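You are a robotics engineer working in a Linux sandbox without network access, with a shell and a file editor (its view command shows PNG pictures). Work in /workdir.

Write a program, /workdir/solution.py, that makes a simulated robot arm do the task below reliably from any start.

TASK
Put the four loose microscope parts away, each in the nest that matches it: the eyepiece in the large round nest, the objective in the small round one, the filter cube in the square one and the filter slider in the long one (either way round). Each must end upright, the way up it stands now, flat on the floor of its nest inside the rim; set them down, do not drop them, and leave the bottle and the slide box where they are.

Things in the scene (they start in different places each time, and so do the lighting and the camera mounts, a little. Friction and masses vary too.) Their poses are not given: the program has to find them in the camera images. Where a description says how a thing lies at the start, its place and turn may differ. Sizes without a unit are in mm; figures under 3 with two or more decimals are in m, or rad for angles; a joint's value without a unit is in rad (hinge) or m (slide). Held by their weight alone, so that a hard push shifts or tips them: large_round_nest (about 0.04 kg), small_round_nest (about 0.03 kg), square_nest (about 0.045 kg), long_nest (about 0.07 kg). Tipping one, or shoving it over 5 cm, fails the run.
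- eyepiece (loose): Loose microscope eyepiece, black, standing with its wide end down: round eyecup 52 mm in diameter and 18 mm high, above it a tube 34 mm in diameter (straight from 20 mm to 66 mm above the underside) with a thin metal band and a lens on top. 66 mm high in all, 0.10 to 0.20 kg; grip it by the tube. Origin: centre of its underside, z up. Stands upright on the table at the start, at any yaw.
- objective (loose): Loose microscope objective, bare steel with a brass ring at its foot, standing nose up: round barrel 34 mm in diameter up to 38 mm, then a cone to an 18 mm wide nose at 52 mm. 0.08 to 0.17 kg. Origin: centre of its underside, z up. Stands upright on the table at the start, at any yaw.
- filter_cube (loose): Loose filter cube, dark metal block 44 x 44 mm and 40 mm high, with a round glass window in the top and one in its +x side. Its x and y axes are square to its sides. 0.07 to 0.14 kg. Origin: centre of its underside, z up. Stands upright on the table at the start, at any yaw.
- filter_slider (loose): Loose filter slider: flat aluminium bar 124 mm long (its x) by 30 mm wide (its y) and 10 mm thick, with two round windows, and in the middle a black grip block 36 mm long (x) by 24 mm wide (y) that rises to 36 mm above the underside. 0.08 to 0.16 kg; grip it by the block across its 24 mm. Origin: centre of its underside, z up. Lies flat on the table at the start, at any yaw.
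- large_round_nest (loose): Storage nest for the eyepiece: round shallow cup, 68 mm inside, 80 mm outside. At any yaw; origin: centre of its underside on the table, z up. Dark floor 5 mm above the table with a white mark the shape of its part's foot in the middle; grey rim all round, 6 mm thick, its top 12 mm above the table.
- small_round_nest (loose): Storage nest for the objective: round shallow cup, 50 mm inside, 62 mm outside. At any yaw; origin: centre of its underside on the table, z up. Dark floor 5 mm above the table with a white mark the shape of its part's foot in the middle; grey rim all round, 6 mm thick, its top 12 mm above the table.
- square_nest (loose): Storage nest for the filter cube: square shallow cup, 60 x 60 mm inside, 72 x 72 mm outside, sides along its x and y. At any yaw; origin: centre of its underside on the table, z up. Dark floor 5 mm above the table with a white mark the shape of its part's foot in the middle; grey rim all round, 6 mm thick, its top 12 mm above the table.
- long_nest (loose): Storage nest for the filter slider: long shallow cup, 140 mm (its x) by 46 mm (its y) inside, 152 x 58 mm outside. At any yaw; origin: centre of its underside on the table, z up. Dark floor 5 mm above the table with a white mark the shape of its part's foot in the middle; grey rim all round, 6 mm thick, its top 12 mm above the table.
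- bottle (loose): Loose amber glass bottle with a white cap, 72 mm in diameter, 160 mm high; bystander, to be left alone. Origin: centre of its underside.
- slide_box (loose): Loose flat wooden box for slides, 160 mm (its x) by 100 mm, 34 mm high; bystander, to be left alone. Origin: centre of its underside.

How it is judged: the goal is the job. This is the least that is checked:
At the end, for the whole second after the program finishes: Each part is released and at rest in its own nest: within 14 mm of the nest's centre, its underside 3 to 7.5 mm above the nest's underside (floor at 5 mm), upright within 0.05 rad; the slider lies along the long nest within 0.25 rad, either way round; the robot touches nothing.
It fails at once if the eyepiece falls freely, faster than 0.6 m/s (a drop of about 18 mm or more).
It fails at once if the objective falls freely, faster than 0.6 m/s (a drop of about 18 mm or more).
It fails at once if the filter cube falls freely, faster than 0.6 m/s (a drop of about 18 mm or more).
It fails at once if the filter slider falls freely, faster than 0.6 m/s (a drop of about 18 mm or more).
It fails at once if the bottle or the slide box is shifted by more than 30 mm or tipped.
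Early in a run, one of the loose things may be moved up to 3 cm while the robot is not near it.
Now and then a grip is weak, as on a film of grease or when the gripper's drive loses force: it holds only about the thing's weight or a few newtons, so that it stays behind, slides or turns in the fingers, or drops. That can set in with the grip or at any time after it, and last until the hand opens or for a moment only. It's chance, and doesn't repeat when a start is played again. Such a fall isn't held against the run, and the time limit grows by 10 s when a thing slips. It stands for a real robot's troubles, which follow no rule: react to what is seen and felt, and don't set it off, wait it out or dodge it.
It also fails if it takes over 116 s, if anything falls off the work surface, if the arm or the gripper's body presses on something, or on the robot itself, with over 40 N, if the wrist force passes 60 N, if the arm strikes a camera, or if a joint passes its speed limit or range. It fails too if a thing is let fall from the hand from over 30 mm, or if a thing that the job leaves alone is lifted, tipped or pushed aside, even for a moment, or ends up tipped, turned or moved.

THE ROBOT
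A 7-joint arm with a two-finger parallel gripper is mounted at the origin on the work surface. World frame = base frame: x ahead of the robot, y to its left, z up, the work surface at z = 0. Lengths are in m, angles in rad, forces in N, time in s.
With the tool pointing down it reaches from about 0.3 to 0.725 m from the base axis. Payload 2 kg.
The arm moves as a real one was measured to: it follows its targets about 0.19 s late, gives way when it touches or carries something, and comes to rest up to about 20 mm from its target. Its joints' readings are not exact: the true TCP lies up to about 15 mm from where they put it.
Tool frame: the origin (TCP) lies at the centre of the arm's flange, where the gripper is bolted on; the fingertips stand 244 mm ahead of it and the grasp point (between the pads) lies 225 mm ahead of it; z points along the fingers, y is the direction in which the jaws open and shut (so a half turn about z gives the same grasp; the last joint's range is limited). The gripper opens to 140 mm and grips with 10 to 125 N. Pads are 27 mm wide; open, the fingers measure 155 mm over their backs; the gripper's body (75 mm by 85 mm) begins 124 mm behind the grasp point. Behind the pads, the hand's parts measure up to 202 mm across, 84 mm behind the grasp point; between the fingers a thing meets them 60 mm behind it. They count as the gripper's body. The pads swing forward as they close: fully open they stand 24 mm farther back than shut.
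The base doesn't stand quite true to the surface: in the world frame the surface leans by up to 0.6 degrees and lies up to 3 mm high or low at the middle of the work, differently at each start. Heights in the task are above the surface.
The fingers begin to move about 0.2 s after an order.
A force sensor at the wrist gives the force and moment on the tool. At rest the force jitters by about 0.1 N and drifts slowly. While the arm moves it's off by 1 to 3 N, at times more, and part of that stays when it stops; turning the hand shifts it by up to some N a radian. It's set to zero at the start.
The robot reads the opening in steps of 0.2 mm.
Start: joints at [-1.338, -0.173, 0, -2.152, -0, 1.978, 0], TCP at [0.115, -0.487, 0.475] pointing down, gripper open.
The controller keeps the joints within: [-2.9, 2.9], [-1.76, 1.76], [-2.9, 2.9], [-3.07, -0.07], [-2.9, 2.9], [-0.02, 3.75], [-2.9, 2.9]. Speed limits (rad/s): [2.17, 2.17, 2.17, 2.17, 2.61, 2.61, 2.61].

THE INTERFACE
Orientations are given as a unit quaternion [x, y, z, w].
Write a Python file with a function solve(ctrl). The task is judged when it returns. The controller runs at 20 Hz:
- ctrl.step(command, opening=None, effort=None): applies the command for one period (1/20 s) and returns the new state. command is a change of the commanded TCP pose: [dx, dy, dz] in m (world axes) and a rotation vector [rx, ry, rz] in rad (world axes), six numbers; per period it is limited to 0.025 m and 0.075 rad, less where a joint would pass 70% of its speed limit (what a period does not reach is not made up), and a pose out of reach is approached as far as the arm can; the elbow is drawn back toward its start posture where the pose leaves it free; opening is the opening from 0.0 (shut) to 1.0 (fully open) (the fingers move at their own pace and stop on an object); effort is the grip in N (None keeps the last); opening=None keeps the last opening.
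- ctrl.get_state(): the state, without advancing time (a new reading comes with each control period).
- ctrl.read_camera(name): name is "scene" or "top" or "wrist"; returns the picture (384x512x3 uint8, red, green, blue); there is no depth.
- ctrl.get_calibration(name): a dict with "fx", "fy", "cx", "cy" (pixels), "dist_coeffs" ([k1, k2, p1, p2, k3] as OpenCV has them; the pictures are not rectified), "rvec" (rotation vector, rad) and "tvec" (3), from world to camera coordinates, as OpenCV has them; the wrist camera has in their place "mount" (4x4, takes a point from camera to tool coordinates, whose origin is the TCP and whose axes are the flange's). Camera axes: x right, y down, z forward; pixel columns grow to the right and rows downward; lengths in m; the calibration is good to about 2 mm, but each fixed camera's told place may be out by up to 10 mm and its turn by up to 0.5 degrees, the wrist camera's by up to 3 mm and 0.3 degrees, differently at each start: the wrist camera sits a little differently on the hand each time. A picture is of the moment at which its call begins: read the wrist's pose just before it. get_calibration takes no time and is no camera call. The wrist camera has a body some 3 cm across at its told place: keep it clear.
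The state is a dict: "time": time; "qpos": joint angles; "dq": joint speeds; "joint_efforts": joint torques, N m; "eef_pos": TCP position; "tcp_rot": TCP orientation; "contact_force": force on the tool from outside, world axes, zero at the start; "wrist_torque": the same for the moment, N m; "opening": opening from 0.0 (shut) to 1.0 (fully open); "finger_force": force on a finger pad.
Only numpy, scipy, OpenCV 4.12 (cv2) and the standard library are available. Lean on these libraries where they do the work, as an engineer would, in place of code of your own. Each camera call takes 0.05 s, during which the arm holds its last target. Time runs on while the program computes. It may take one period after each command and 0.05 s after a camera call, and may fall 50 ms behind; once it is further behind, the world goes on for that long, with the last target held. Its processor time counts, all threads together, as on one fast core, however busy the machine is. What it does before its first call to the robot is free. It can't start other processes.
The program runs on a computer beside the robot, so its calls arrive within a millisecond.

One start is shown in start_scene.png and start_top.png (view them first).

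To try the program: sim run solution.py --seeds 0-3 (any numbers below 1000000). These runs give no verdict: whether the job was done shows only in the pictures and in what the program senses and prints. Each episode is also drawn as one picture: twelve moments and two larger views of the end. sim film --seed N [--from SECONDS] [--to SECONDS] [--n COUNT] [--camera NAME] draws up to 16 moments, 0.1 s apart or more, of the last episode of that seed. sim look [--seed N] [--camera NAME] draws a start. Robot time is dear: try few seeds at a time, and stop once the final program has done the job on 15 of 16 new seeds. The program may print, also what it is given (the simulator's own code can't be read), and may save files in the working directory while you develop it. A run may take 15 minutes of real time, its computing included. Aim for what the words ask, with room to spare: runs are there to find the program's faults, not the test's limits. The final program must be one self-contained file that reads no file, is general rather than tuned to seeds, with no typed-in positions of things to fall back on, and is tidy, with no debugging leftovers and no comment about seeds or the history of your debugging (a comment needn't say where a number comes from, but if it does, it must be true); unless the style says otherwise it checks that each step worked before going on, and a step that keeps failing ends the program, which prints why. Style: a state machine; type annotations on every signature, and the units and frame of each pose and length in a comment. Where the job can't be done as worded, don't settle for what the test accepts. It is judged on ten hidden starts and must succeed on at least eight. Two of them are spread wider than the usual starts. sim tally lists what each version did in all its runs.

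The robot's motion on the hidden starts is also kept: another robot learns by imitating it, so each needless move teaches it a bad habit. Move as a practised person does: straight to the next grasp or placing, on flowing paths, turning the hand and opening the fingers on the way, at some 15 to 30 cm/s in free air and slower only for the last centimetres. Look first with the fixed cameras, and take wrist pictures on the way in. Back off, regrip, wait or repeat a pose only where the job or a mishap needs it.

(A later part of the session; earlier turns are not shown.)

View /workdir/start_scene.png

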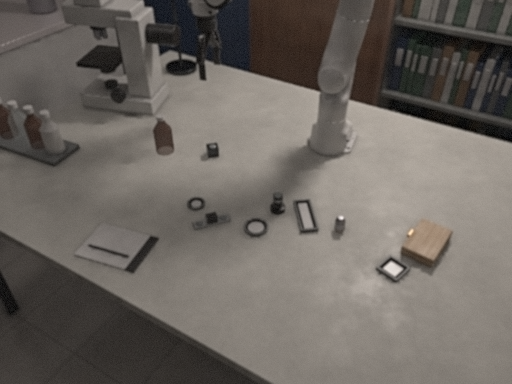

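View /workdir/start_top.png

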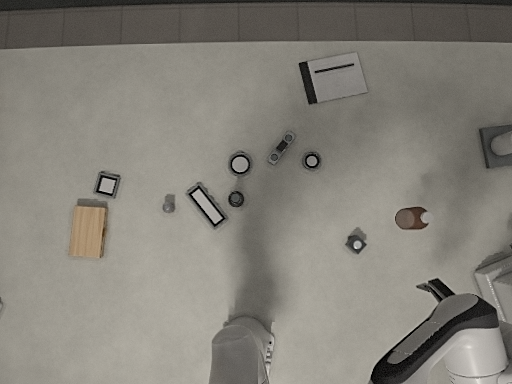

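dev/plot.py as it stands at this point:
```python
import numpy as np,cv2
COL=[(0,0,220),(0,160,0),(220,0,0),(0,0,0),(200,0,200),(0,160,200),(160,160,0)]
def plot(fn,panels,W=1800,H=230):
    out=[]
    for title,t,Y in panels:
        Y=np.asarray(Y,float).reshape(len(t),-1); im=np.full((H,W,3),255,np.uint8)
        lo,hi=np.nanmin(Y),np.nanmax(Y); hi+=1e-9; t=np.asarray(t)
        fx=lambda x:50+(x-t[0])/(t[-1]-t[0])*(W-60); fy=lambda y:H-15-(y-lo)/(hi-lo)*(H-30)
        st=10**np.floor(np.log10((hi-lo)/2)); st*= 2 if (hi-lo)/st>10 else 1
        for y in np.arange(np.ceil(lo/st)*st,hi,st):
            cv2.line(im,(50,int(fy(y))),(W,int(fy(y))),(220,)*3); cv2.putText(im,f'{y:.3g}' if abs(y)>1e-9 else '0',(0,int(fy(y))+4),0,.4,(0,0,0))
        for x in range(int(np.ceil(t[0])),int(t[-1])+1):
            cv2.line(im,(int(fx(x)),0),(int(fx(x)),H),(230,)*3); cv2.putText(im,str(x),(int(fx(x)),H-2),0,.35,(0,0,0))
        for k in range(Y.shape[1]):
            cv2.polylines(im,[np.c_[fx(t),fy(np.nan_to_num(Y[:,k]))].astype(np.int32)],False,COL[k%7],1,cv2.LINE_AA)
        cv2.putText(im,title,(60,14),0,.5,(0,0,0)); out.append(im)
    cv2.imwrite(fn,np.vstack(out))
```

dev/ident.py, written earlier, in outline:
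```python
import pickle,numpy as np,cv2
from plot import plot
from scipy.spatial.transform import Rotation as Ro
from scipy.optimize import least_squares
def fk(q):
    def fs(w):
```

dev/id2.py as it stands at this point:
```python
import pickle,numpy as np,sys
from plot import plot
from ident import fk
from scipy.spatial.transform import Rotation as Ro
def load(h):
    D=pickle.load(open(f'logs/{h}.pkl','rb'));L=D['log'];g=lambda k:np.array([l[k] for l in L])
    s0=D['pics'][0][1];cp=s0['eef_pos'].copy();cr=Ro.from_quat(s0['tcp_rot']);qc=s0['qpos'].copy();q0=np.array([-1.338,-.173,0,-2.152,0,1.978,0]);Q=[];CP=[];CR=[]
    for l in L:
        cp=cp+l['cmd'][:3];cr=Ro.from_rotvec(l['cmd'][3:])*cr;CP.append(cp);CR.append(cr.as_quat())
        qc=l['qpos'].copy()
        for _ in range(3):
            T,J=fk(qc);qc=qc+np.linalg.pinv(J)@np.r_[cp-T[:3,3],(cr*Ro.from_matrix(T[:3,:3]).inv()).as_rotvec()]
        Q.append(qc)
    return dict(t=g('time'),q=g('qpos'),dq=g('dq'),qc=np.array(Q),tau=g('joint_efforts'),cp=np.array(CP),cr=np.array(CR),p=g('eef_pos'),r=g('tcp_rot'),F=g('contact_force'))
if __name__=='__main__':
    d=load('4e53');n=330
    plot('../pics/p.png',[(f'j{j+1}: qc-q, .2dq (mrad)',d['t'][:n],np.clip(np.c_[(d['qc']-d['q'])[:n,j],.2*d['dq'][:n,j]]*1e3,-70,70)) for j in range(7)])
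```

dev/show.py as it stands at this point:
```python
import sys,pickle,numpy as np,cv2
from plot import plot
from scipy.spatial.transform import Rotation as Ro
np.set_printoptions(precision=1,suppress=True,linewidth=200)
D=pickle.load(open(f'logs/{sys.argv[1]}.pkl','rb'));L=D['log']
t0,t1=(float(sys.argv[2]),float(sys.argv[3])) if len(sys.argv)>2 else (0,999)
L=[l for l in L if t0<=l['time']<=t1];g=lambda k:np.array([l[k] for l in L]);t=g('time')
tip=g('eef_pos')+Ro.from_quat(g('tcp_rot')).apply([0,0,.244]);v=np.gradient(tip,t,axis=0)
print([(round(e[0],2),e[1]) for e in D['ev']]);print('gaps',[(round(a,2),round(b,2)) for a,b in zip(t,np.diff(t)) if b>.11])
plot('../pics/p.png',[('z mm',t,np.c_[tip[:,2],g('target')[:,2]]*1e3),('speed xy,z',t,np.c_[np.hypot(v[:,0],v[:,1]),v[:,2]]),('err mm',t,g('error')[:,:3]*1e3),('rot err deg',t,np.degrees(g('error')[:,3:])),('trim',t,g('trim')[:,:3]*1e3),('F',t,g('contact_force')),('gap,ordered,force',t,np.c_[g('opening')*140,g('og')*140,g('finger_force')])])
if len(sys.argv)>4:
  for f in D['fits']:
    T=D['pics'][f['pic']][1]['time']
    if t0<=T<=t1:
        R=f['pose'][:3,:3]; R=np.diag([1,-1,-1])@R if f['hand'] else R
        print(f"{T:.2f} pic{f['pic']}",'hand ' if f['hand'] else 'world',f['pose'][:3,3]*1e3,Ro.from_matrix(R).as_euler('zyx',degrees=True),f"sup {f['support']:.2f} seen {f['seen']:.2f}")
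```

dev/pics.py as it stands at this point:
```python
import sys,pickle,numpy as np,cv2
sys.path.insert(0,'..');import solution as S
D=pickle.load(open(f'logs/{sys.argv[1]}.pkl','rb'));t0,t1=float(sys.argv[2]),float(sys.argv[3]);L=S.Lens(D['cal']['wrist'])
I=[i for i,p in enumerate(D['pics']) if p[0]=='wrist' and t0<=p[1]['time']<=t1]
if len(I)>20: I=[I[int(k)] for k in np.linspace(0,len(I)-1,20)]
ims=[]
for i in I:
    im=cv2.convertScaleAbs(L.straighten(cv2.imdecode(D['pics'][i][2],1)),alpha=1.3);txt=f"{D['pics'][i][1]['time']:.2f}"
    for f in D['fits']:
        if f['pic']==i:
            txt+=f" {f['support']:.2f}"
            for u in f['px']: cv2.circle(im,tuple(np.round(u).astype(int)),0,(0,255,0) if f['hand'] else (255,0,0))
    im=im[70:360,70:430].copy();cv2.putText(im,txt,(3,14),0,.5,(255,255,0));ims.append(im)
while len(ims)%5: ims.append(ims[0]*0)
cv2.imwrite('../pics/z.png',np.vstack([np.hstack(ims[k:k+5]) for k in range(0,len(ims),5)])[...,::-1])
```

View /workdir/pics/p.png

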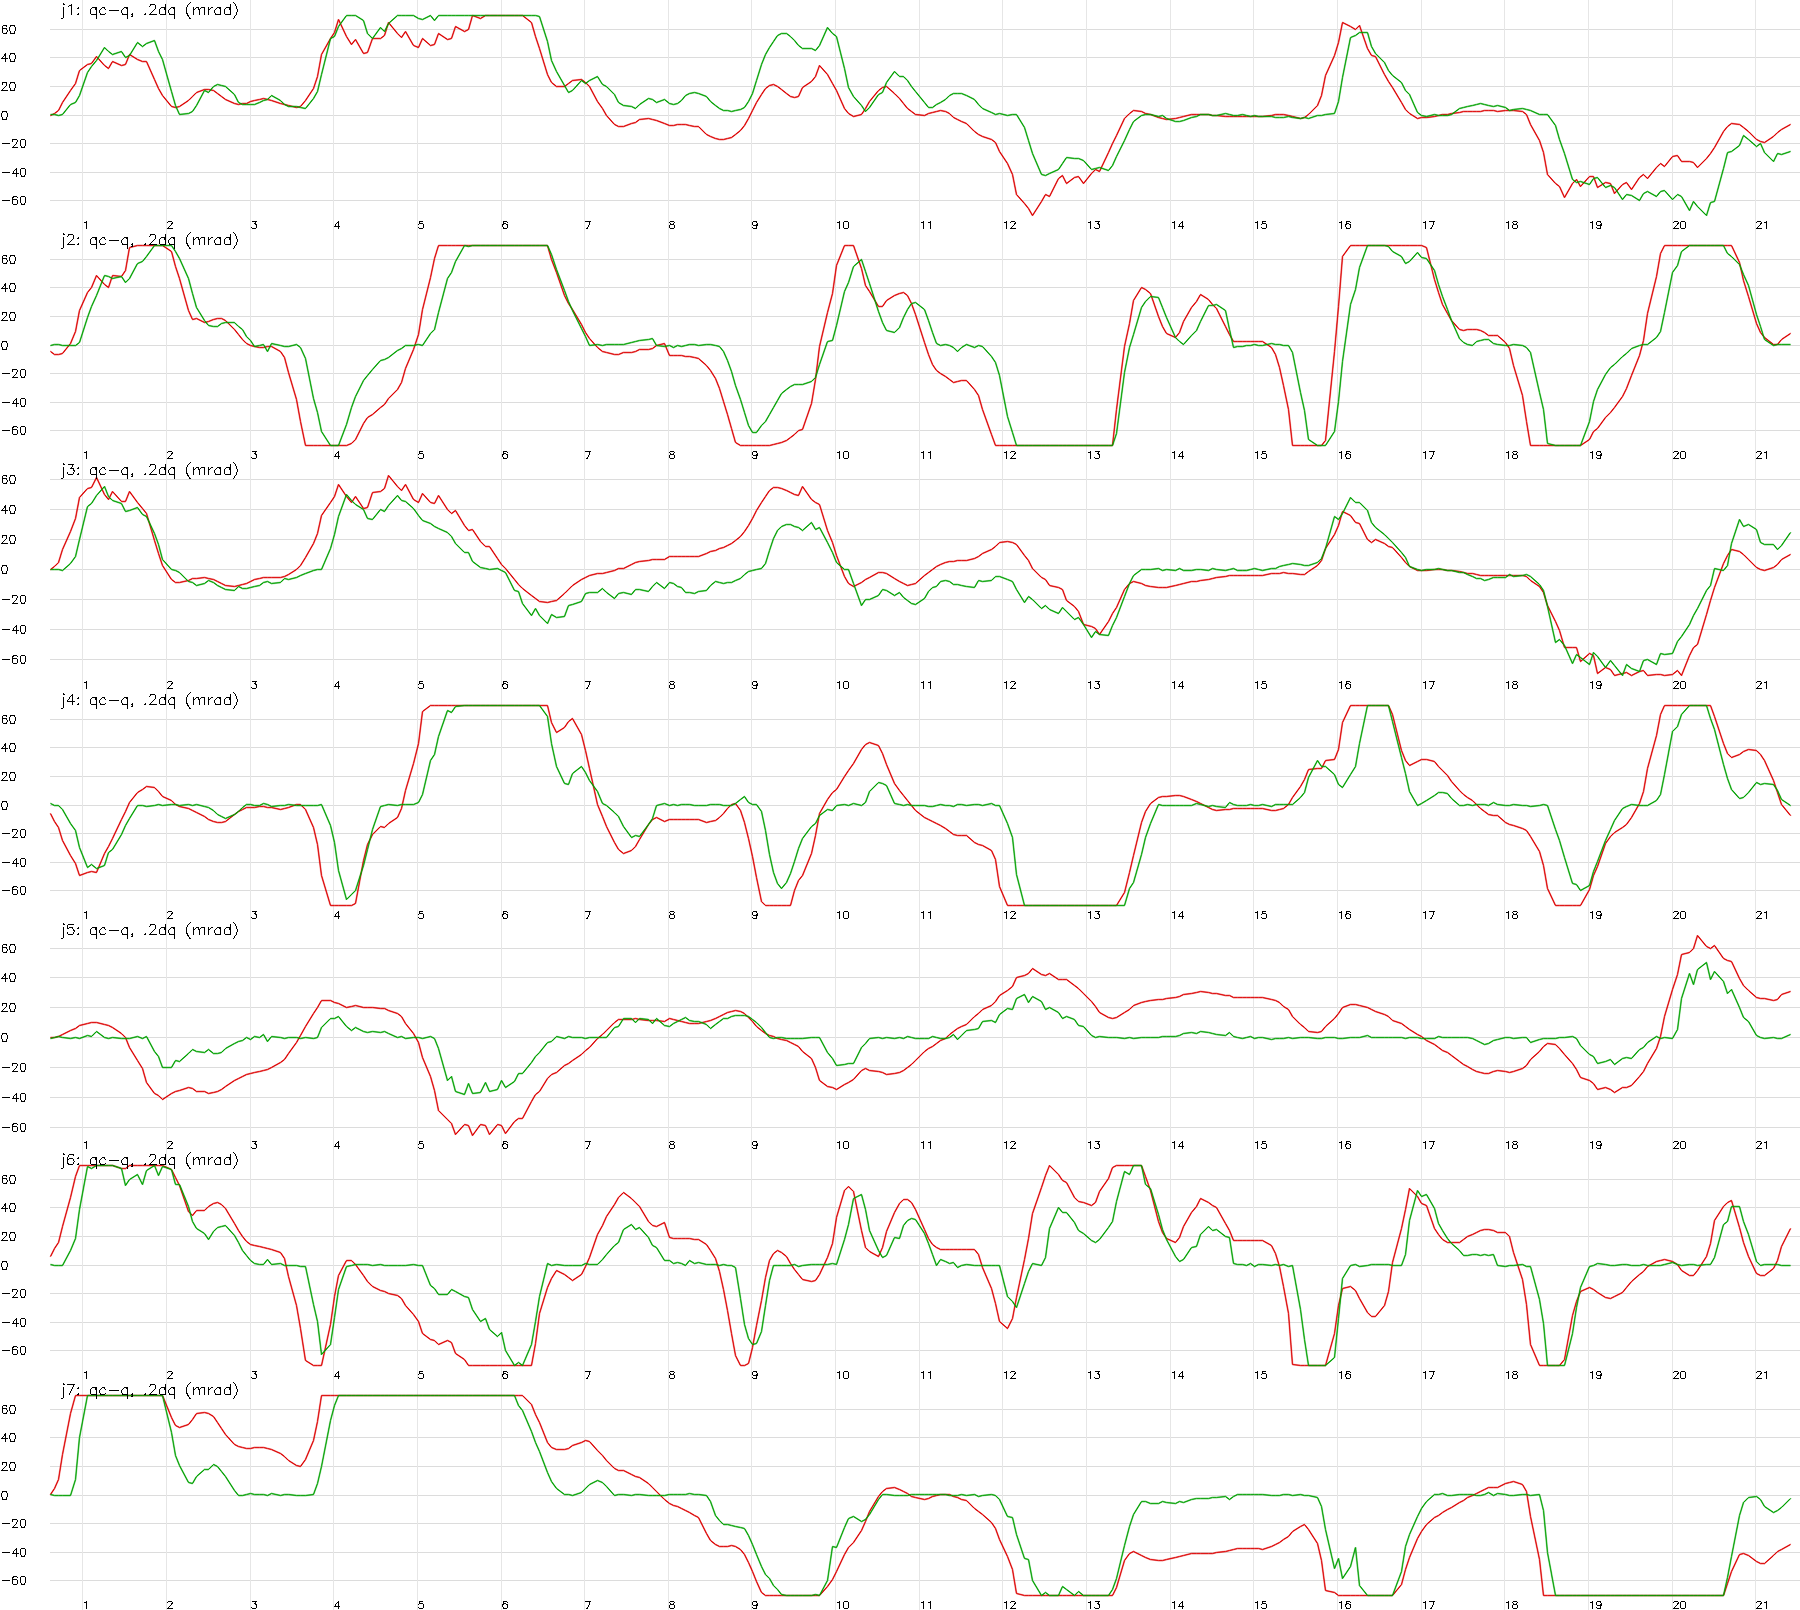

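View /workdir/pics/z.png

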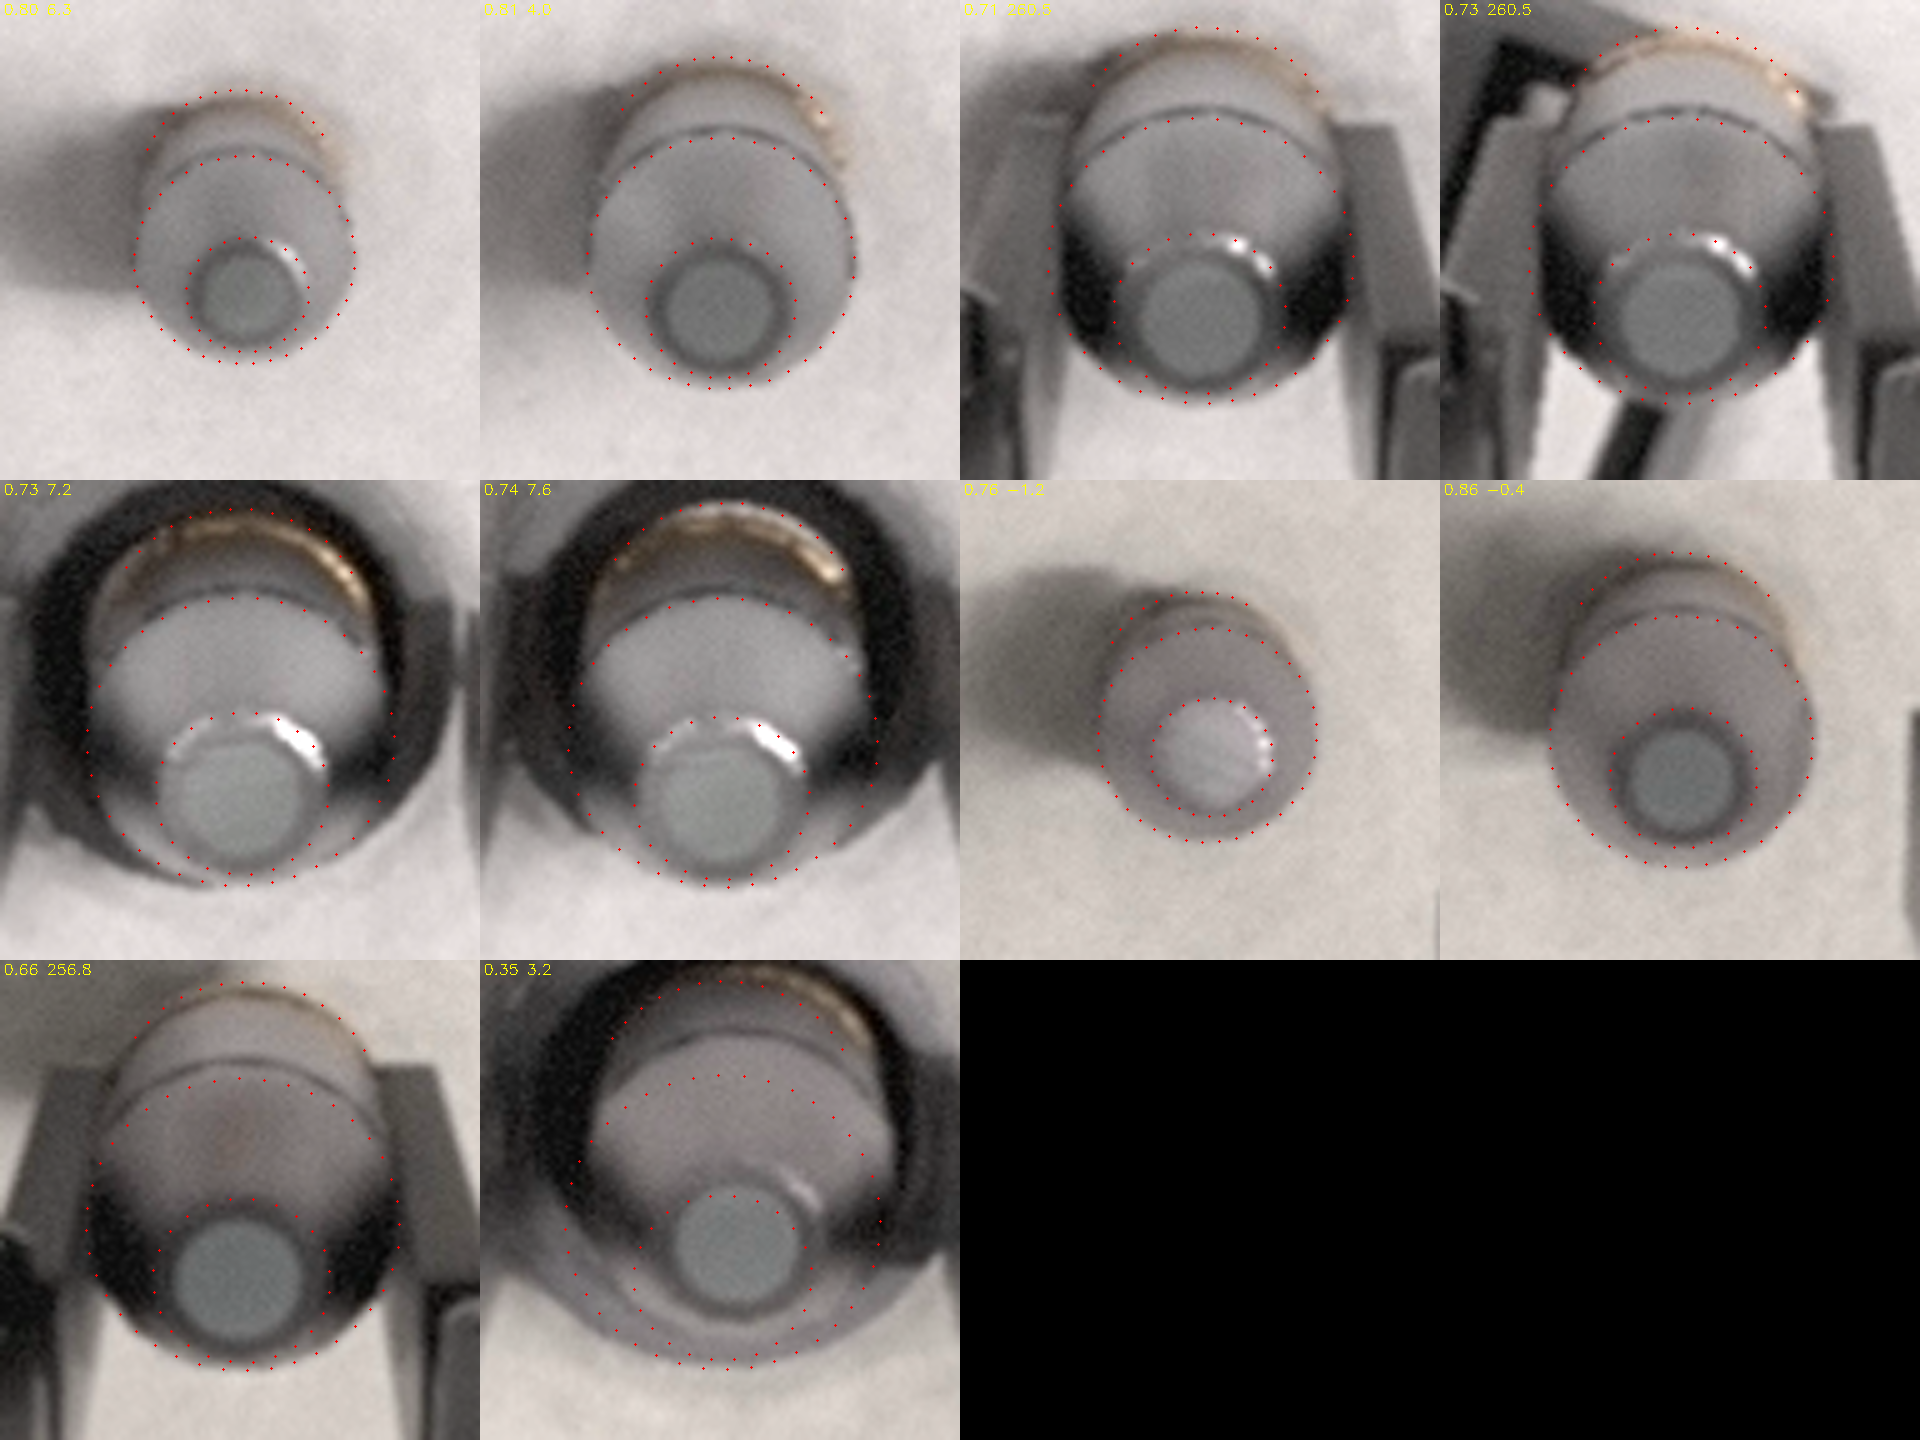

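```bash
cd /workdir/dev; cat > id3.py <<'E'
import pickle,numpy as np,sys
from plot import plot
from ident import fk
from id2 import load
from scipy.optimize import least_squares
np.set_printoptions(precision=3,suppress=True,linewidth=200)
H=.0125;N=120
Q=[];QC=[];JJ=[];NN=[];DQ=[]
for h in ('4e53','097e','1910'):
    d=load(h);t=d['t'];tt=np.arange(t[0],t[-1],H)
    q=np.stack([np.interp(tt,t,c) for c in d['q'].T],1);dq=np.stack([np.interp(tt,t,c) for c in d['dq'].T],1)
    k=np.clip(np.searchsorted(t-.05,tt+1e-4,'right')-1,0,None);qc=d['qc'][k]
    J=np.array([fk(x)[1] for x in q]);n=np.linalg.svd(J)[2][:,-1];n*=np.sign(n[:,2:3])
    for s in range(24,len(tt)-N,N//2):
        if np.abs(d['F'][k[s]:k[s+N]]).max()>4.5: continue
        Q.append(q[s:s+N]);QC.append(qc[s-24:s+N]);JJ.append(J[s:s+N]);NN.append(n[s:s+N]);DQ.append(dq[s])
Q,QC,JJ,NN,DQ=map(np.array,(Q,QC,JJ,NN,DQ));print(Q.shape)
A=np.einsum('wnij,wnik->wnjk',JJ[:,:,:3],JJ[:,:,:3]);B=np.einsum('wnij,wnik->wnjk',JJ[:,:,3:],JJ[:,:,3:])
def sim(p):
    e=np.exp(p[:28]);K=np.diag(e[:7])+e[7]*A+e[8]*B;D=np.diag(e[9:16])+e[16]*A+e[17]*B;f=e[18:25];M=e[25]*A+e[26]*np.diag([1,1,1,1,.3,.3,.3])
    dl=np.clip(p[28]/H,0,22);i=int(dl);fr=dl-i;qc=QC[:,24-i:24-i+N]*(1-fr)+QC[:,23-i:23-i+N]*fr
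    q=Q[:,0].copy();v=DQ.copy();out=[];G=D+M/H
    for k in range(N):
        out.append(q.copy());er=qc[:,k]-q;n=NN[:,k];er=er-n*((er*n).sum(1)+p[29]*Q[:,k,2])[:,None]
        b=np.einsum('wjk,wk->wj',K[:,k],er)+np.einsum('wjk,wk->wj',M[:,k],v)/H-JJ[:,k,2]*p[30]
        g=G[:,k]
        for it in range(3):
            for j in range(7):
                r=b[:,j]-(g[:,j]*v).sum(1)+g[:,j,j]*v[:,j];v[:,j]=np.sign(r)*np.maximum(np.abs(r)-f[j],0)/g[:,j,j]
        q=q+v*H
    return np.stack(out,1)
W=np.array([1,1,1,.25,.25,.1])*1e3
p0=np.r_[np.log([40,30,50,25,35,25,10,750,15,4,6,5,5,3,2,1,37,2,.8,1,.6,1,.8,.5,.5,5,.2,1]),.05,.05,1]
def res(p): return np.einsum('wnij,wnj->wni',JJ,sim(p)-Q)[:,4::4]*W
print(res(p0).std((0,1)))
s=least_squares(lambda p:np.r_[res(p).ravel(),(p-p0)[:28]*8],p0,loss='soft_l1',f_scale=2,max_nfev=25,diff_step=None,x_scale=np.r_[np.ones(28),.05,.1,2]);p=s.x;e=np.exp(p[:28])
print('K',e[:9],'\nD',e[9:18],'\nf',e[18:25],'\nM',e[25:27],p[28:],res(p).std((0,1)));np.save('plant.npy',p)
E
time python3 id3.py; python3 show.py 4e53 11 15.3 f | grep -v "^\["; python3 pics.py 4e53 13 15.3
```

View /workdir/pics/z.png

```text
(76, 120, 7)
[ 9.267 12.909  9.691  1.575  1.97   1.606]
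K [ 51.782  13.11   53.145  26.862  40.014  12.732   7.879 336.364  24.064] 
D [ 9.142  3.977  7.439  6.184  3.268  1.758  1.067 35.09   3.715] 
f [0.55  0.96  0.542 0.843 1.069 0.422 0.539] 
M [5.078 0.197] [0.083 0.104 2.003] [1.026 1.276 1.314 0.893 0.806 0.316]
gaps []
11.56 pic45 hand  [ -2.9  -0.3 256.8] [37.4  0.5  0.2] sup 0.57 seen 0.74
11.76 pic46 hand  [ -2.9  -0.2 256.8] [37.4  0.5  0.2] sup 0.53 seen 0.76
11.96 pic47 hand  [ -3.   -0.2 256.9] [37.4  0.5  0.2] sup 0.58 seen 0.76
12.16 pic48 hand  [ -2.9  -0.2 256.8] [37.4  0.5  0.2] sup 0.66 seen 0.76
12.36 pic49 hand  [ -2.9  -0.2 256.8] [37.4  0.5  0.2] sup 0.71 seen 0.76
12.56 pic50 hand  [ -2.9  -0.2 256.8] [37.4  0.5  0.2] sup 0.64 seen 0.76
12.76 pic51 hand  [ -2.9  -0.2 256.8] [37.4  0.5  0.2] sup 0.64 seen 0.76
12.76 pic51 world [414.1 116.5   4.9] [ 0.  -0.2 -0.3] sup 0.97 seen 1.00
12.96 pic52 hand  [ -2.9  -0.2 256.8] [37.4  0.5  0.2] sup 0.68 seen 0.76
12.96 pic52 world [414.2 115.8   5.2] [ 0.  -0.2 -0.3] sup 0.95 seen 0.98
13.16 pic53 hand  [ -2.9  -0.3 256.8] [37.4  0.5  0.2] sup 0.68 seen 0.76
13.16 pic53 world [414.3 114.7   5.1] [ 0.  -0.1 -0.1] sup 0.97 seen 1.00
13.36 pic54 hand  [ -2.9  -0.2 256.8] [37.4  0.5  0.2] sup 0.64 seen 0.76
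13.36 pic54 world [414.4 113.9   5. ] [ 0.  0. -0.] sup 0.95 seen 0.57
13.56 pic55 hand  [ -2.9  -0.2 256.8] [37.4  0.5  0.2] sup 0.66 seen 0.76
13.56 pic55 world [414.3 113.8   4.8] [0.  0.1 0. ] sup 0.88 seen 0.62
13.76 pic56 hand  [ -2.9  -0.2 256.8] [37.4  0.5  0.2] sup 0.68 seen 0.76
13.76 pic56 world [414.1 114.2   4.5] [ 0. -0. -0.] sup 0.96 seen 0.35
13.96 pic57 hand  [ -3.   -0.2 256.9] [37.4  0.5  0.2] sup 0.54 seen 0.76
13.96 pic57 world [413.9 114.6   4.2] [ 0. -0. -0.] sup 0.95 seen 0.32
14.16 pic58 hand  [ -2.9  -0.2 256.8] [37.4  0.5  0.2] sup 0.64 seen 0.76
14.16 pic58 world [413.8 114.6   4.1] [ 0. -0. -0.] sup 0.95 seen 0.32
14.36 pic59 hand  [ -2.9  -0.2 256.8] [37.4  0.5  0.2] sup 0.61 seen 0.76
14.36 pic59 world [413.9 114.5   3.8] [ 0. -0. -0.] sup 0.93 seen 0.43
14.56 pic60 hand  [ -2.9  -0.2 256.8] [37.4  0.5  0.2] sup 0.59 seen 0.76
15.11 pic61 world [414.5 114.5   3.2] [-0.7  0.2  0. ] sup 0.35 seen 1.00
15.11 pic61 world [411.8 118.8   4.6] [-0.8  0.2  0.2] sup 0.64 seen 1.00

real	0m22.593s
user	0m28.326s
sys	0m1.520s
```

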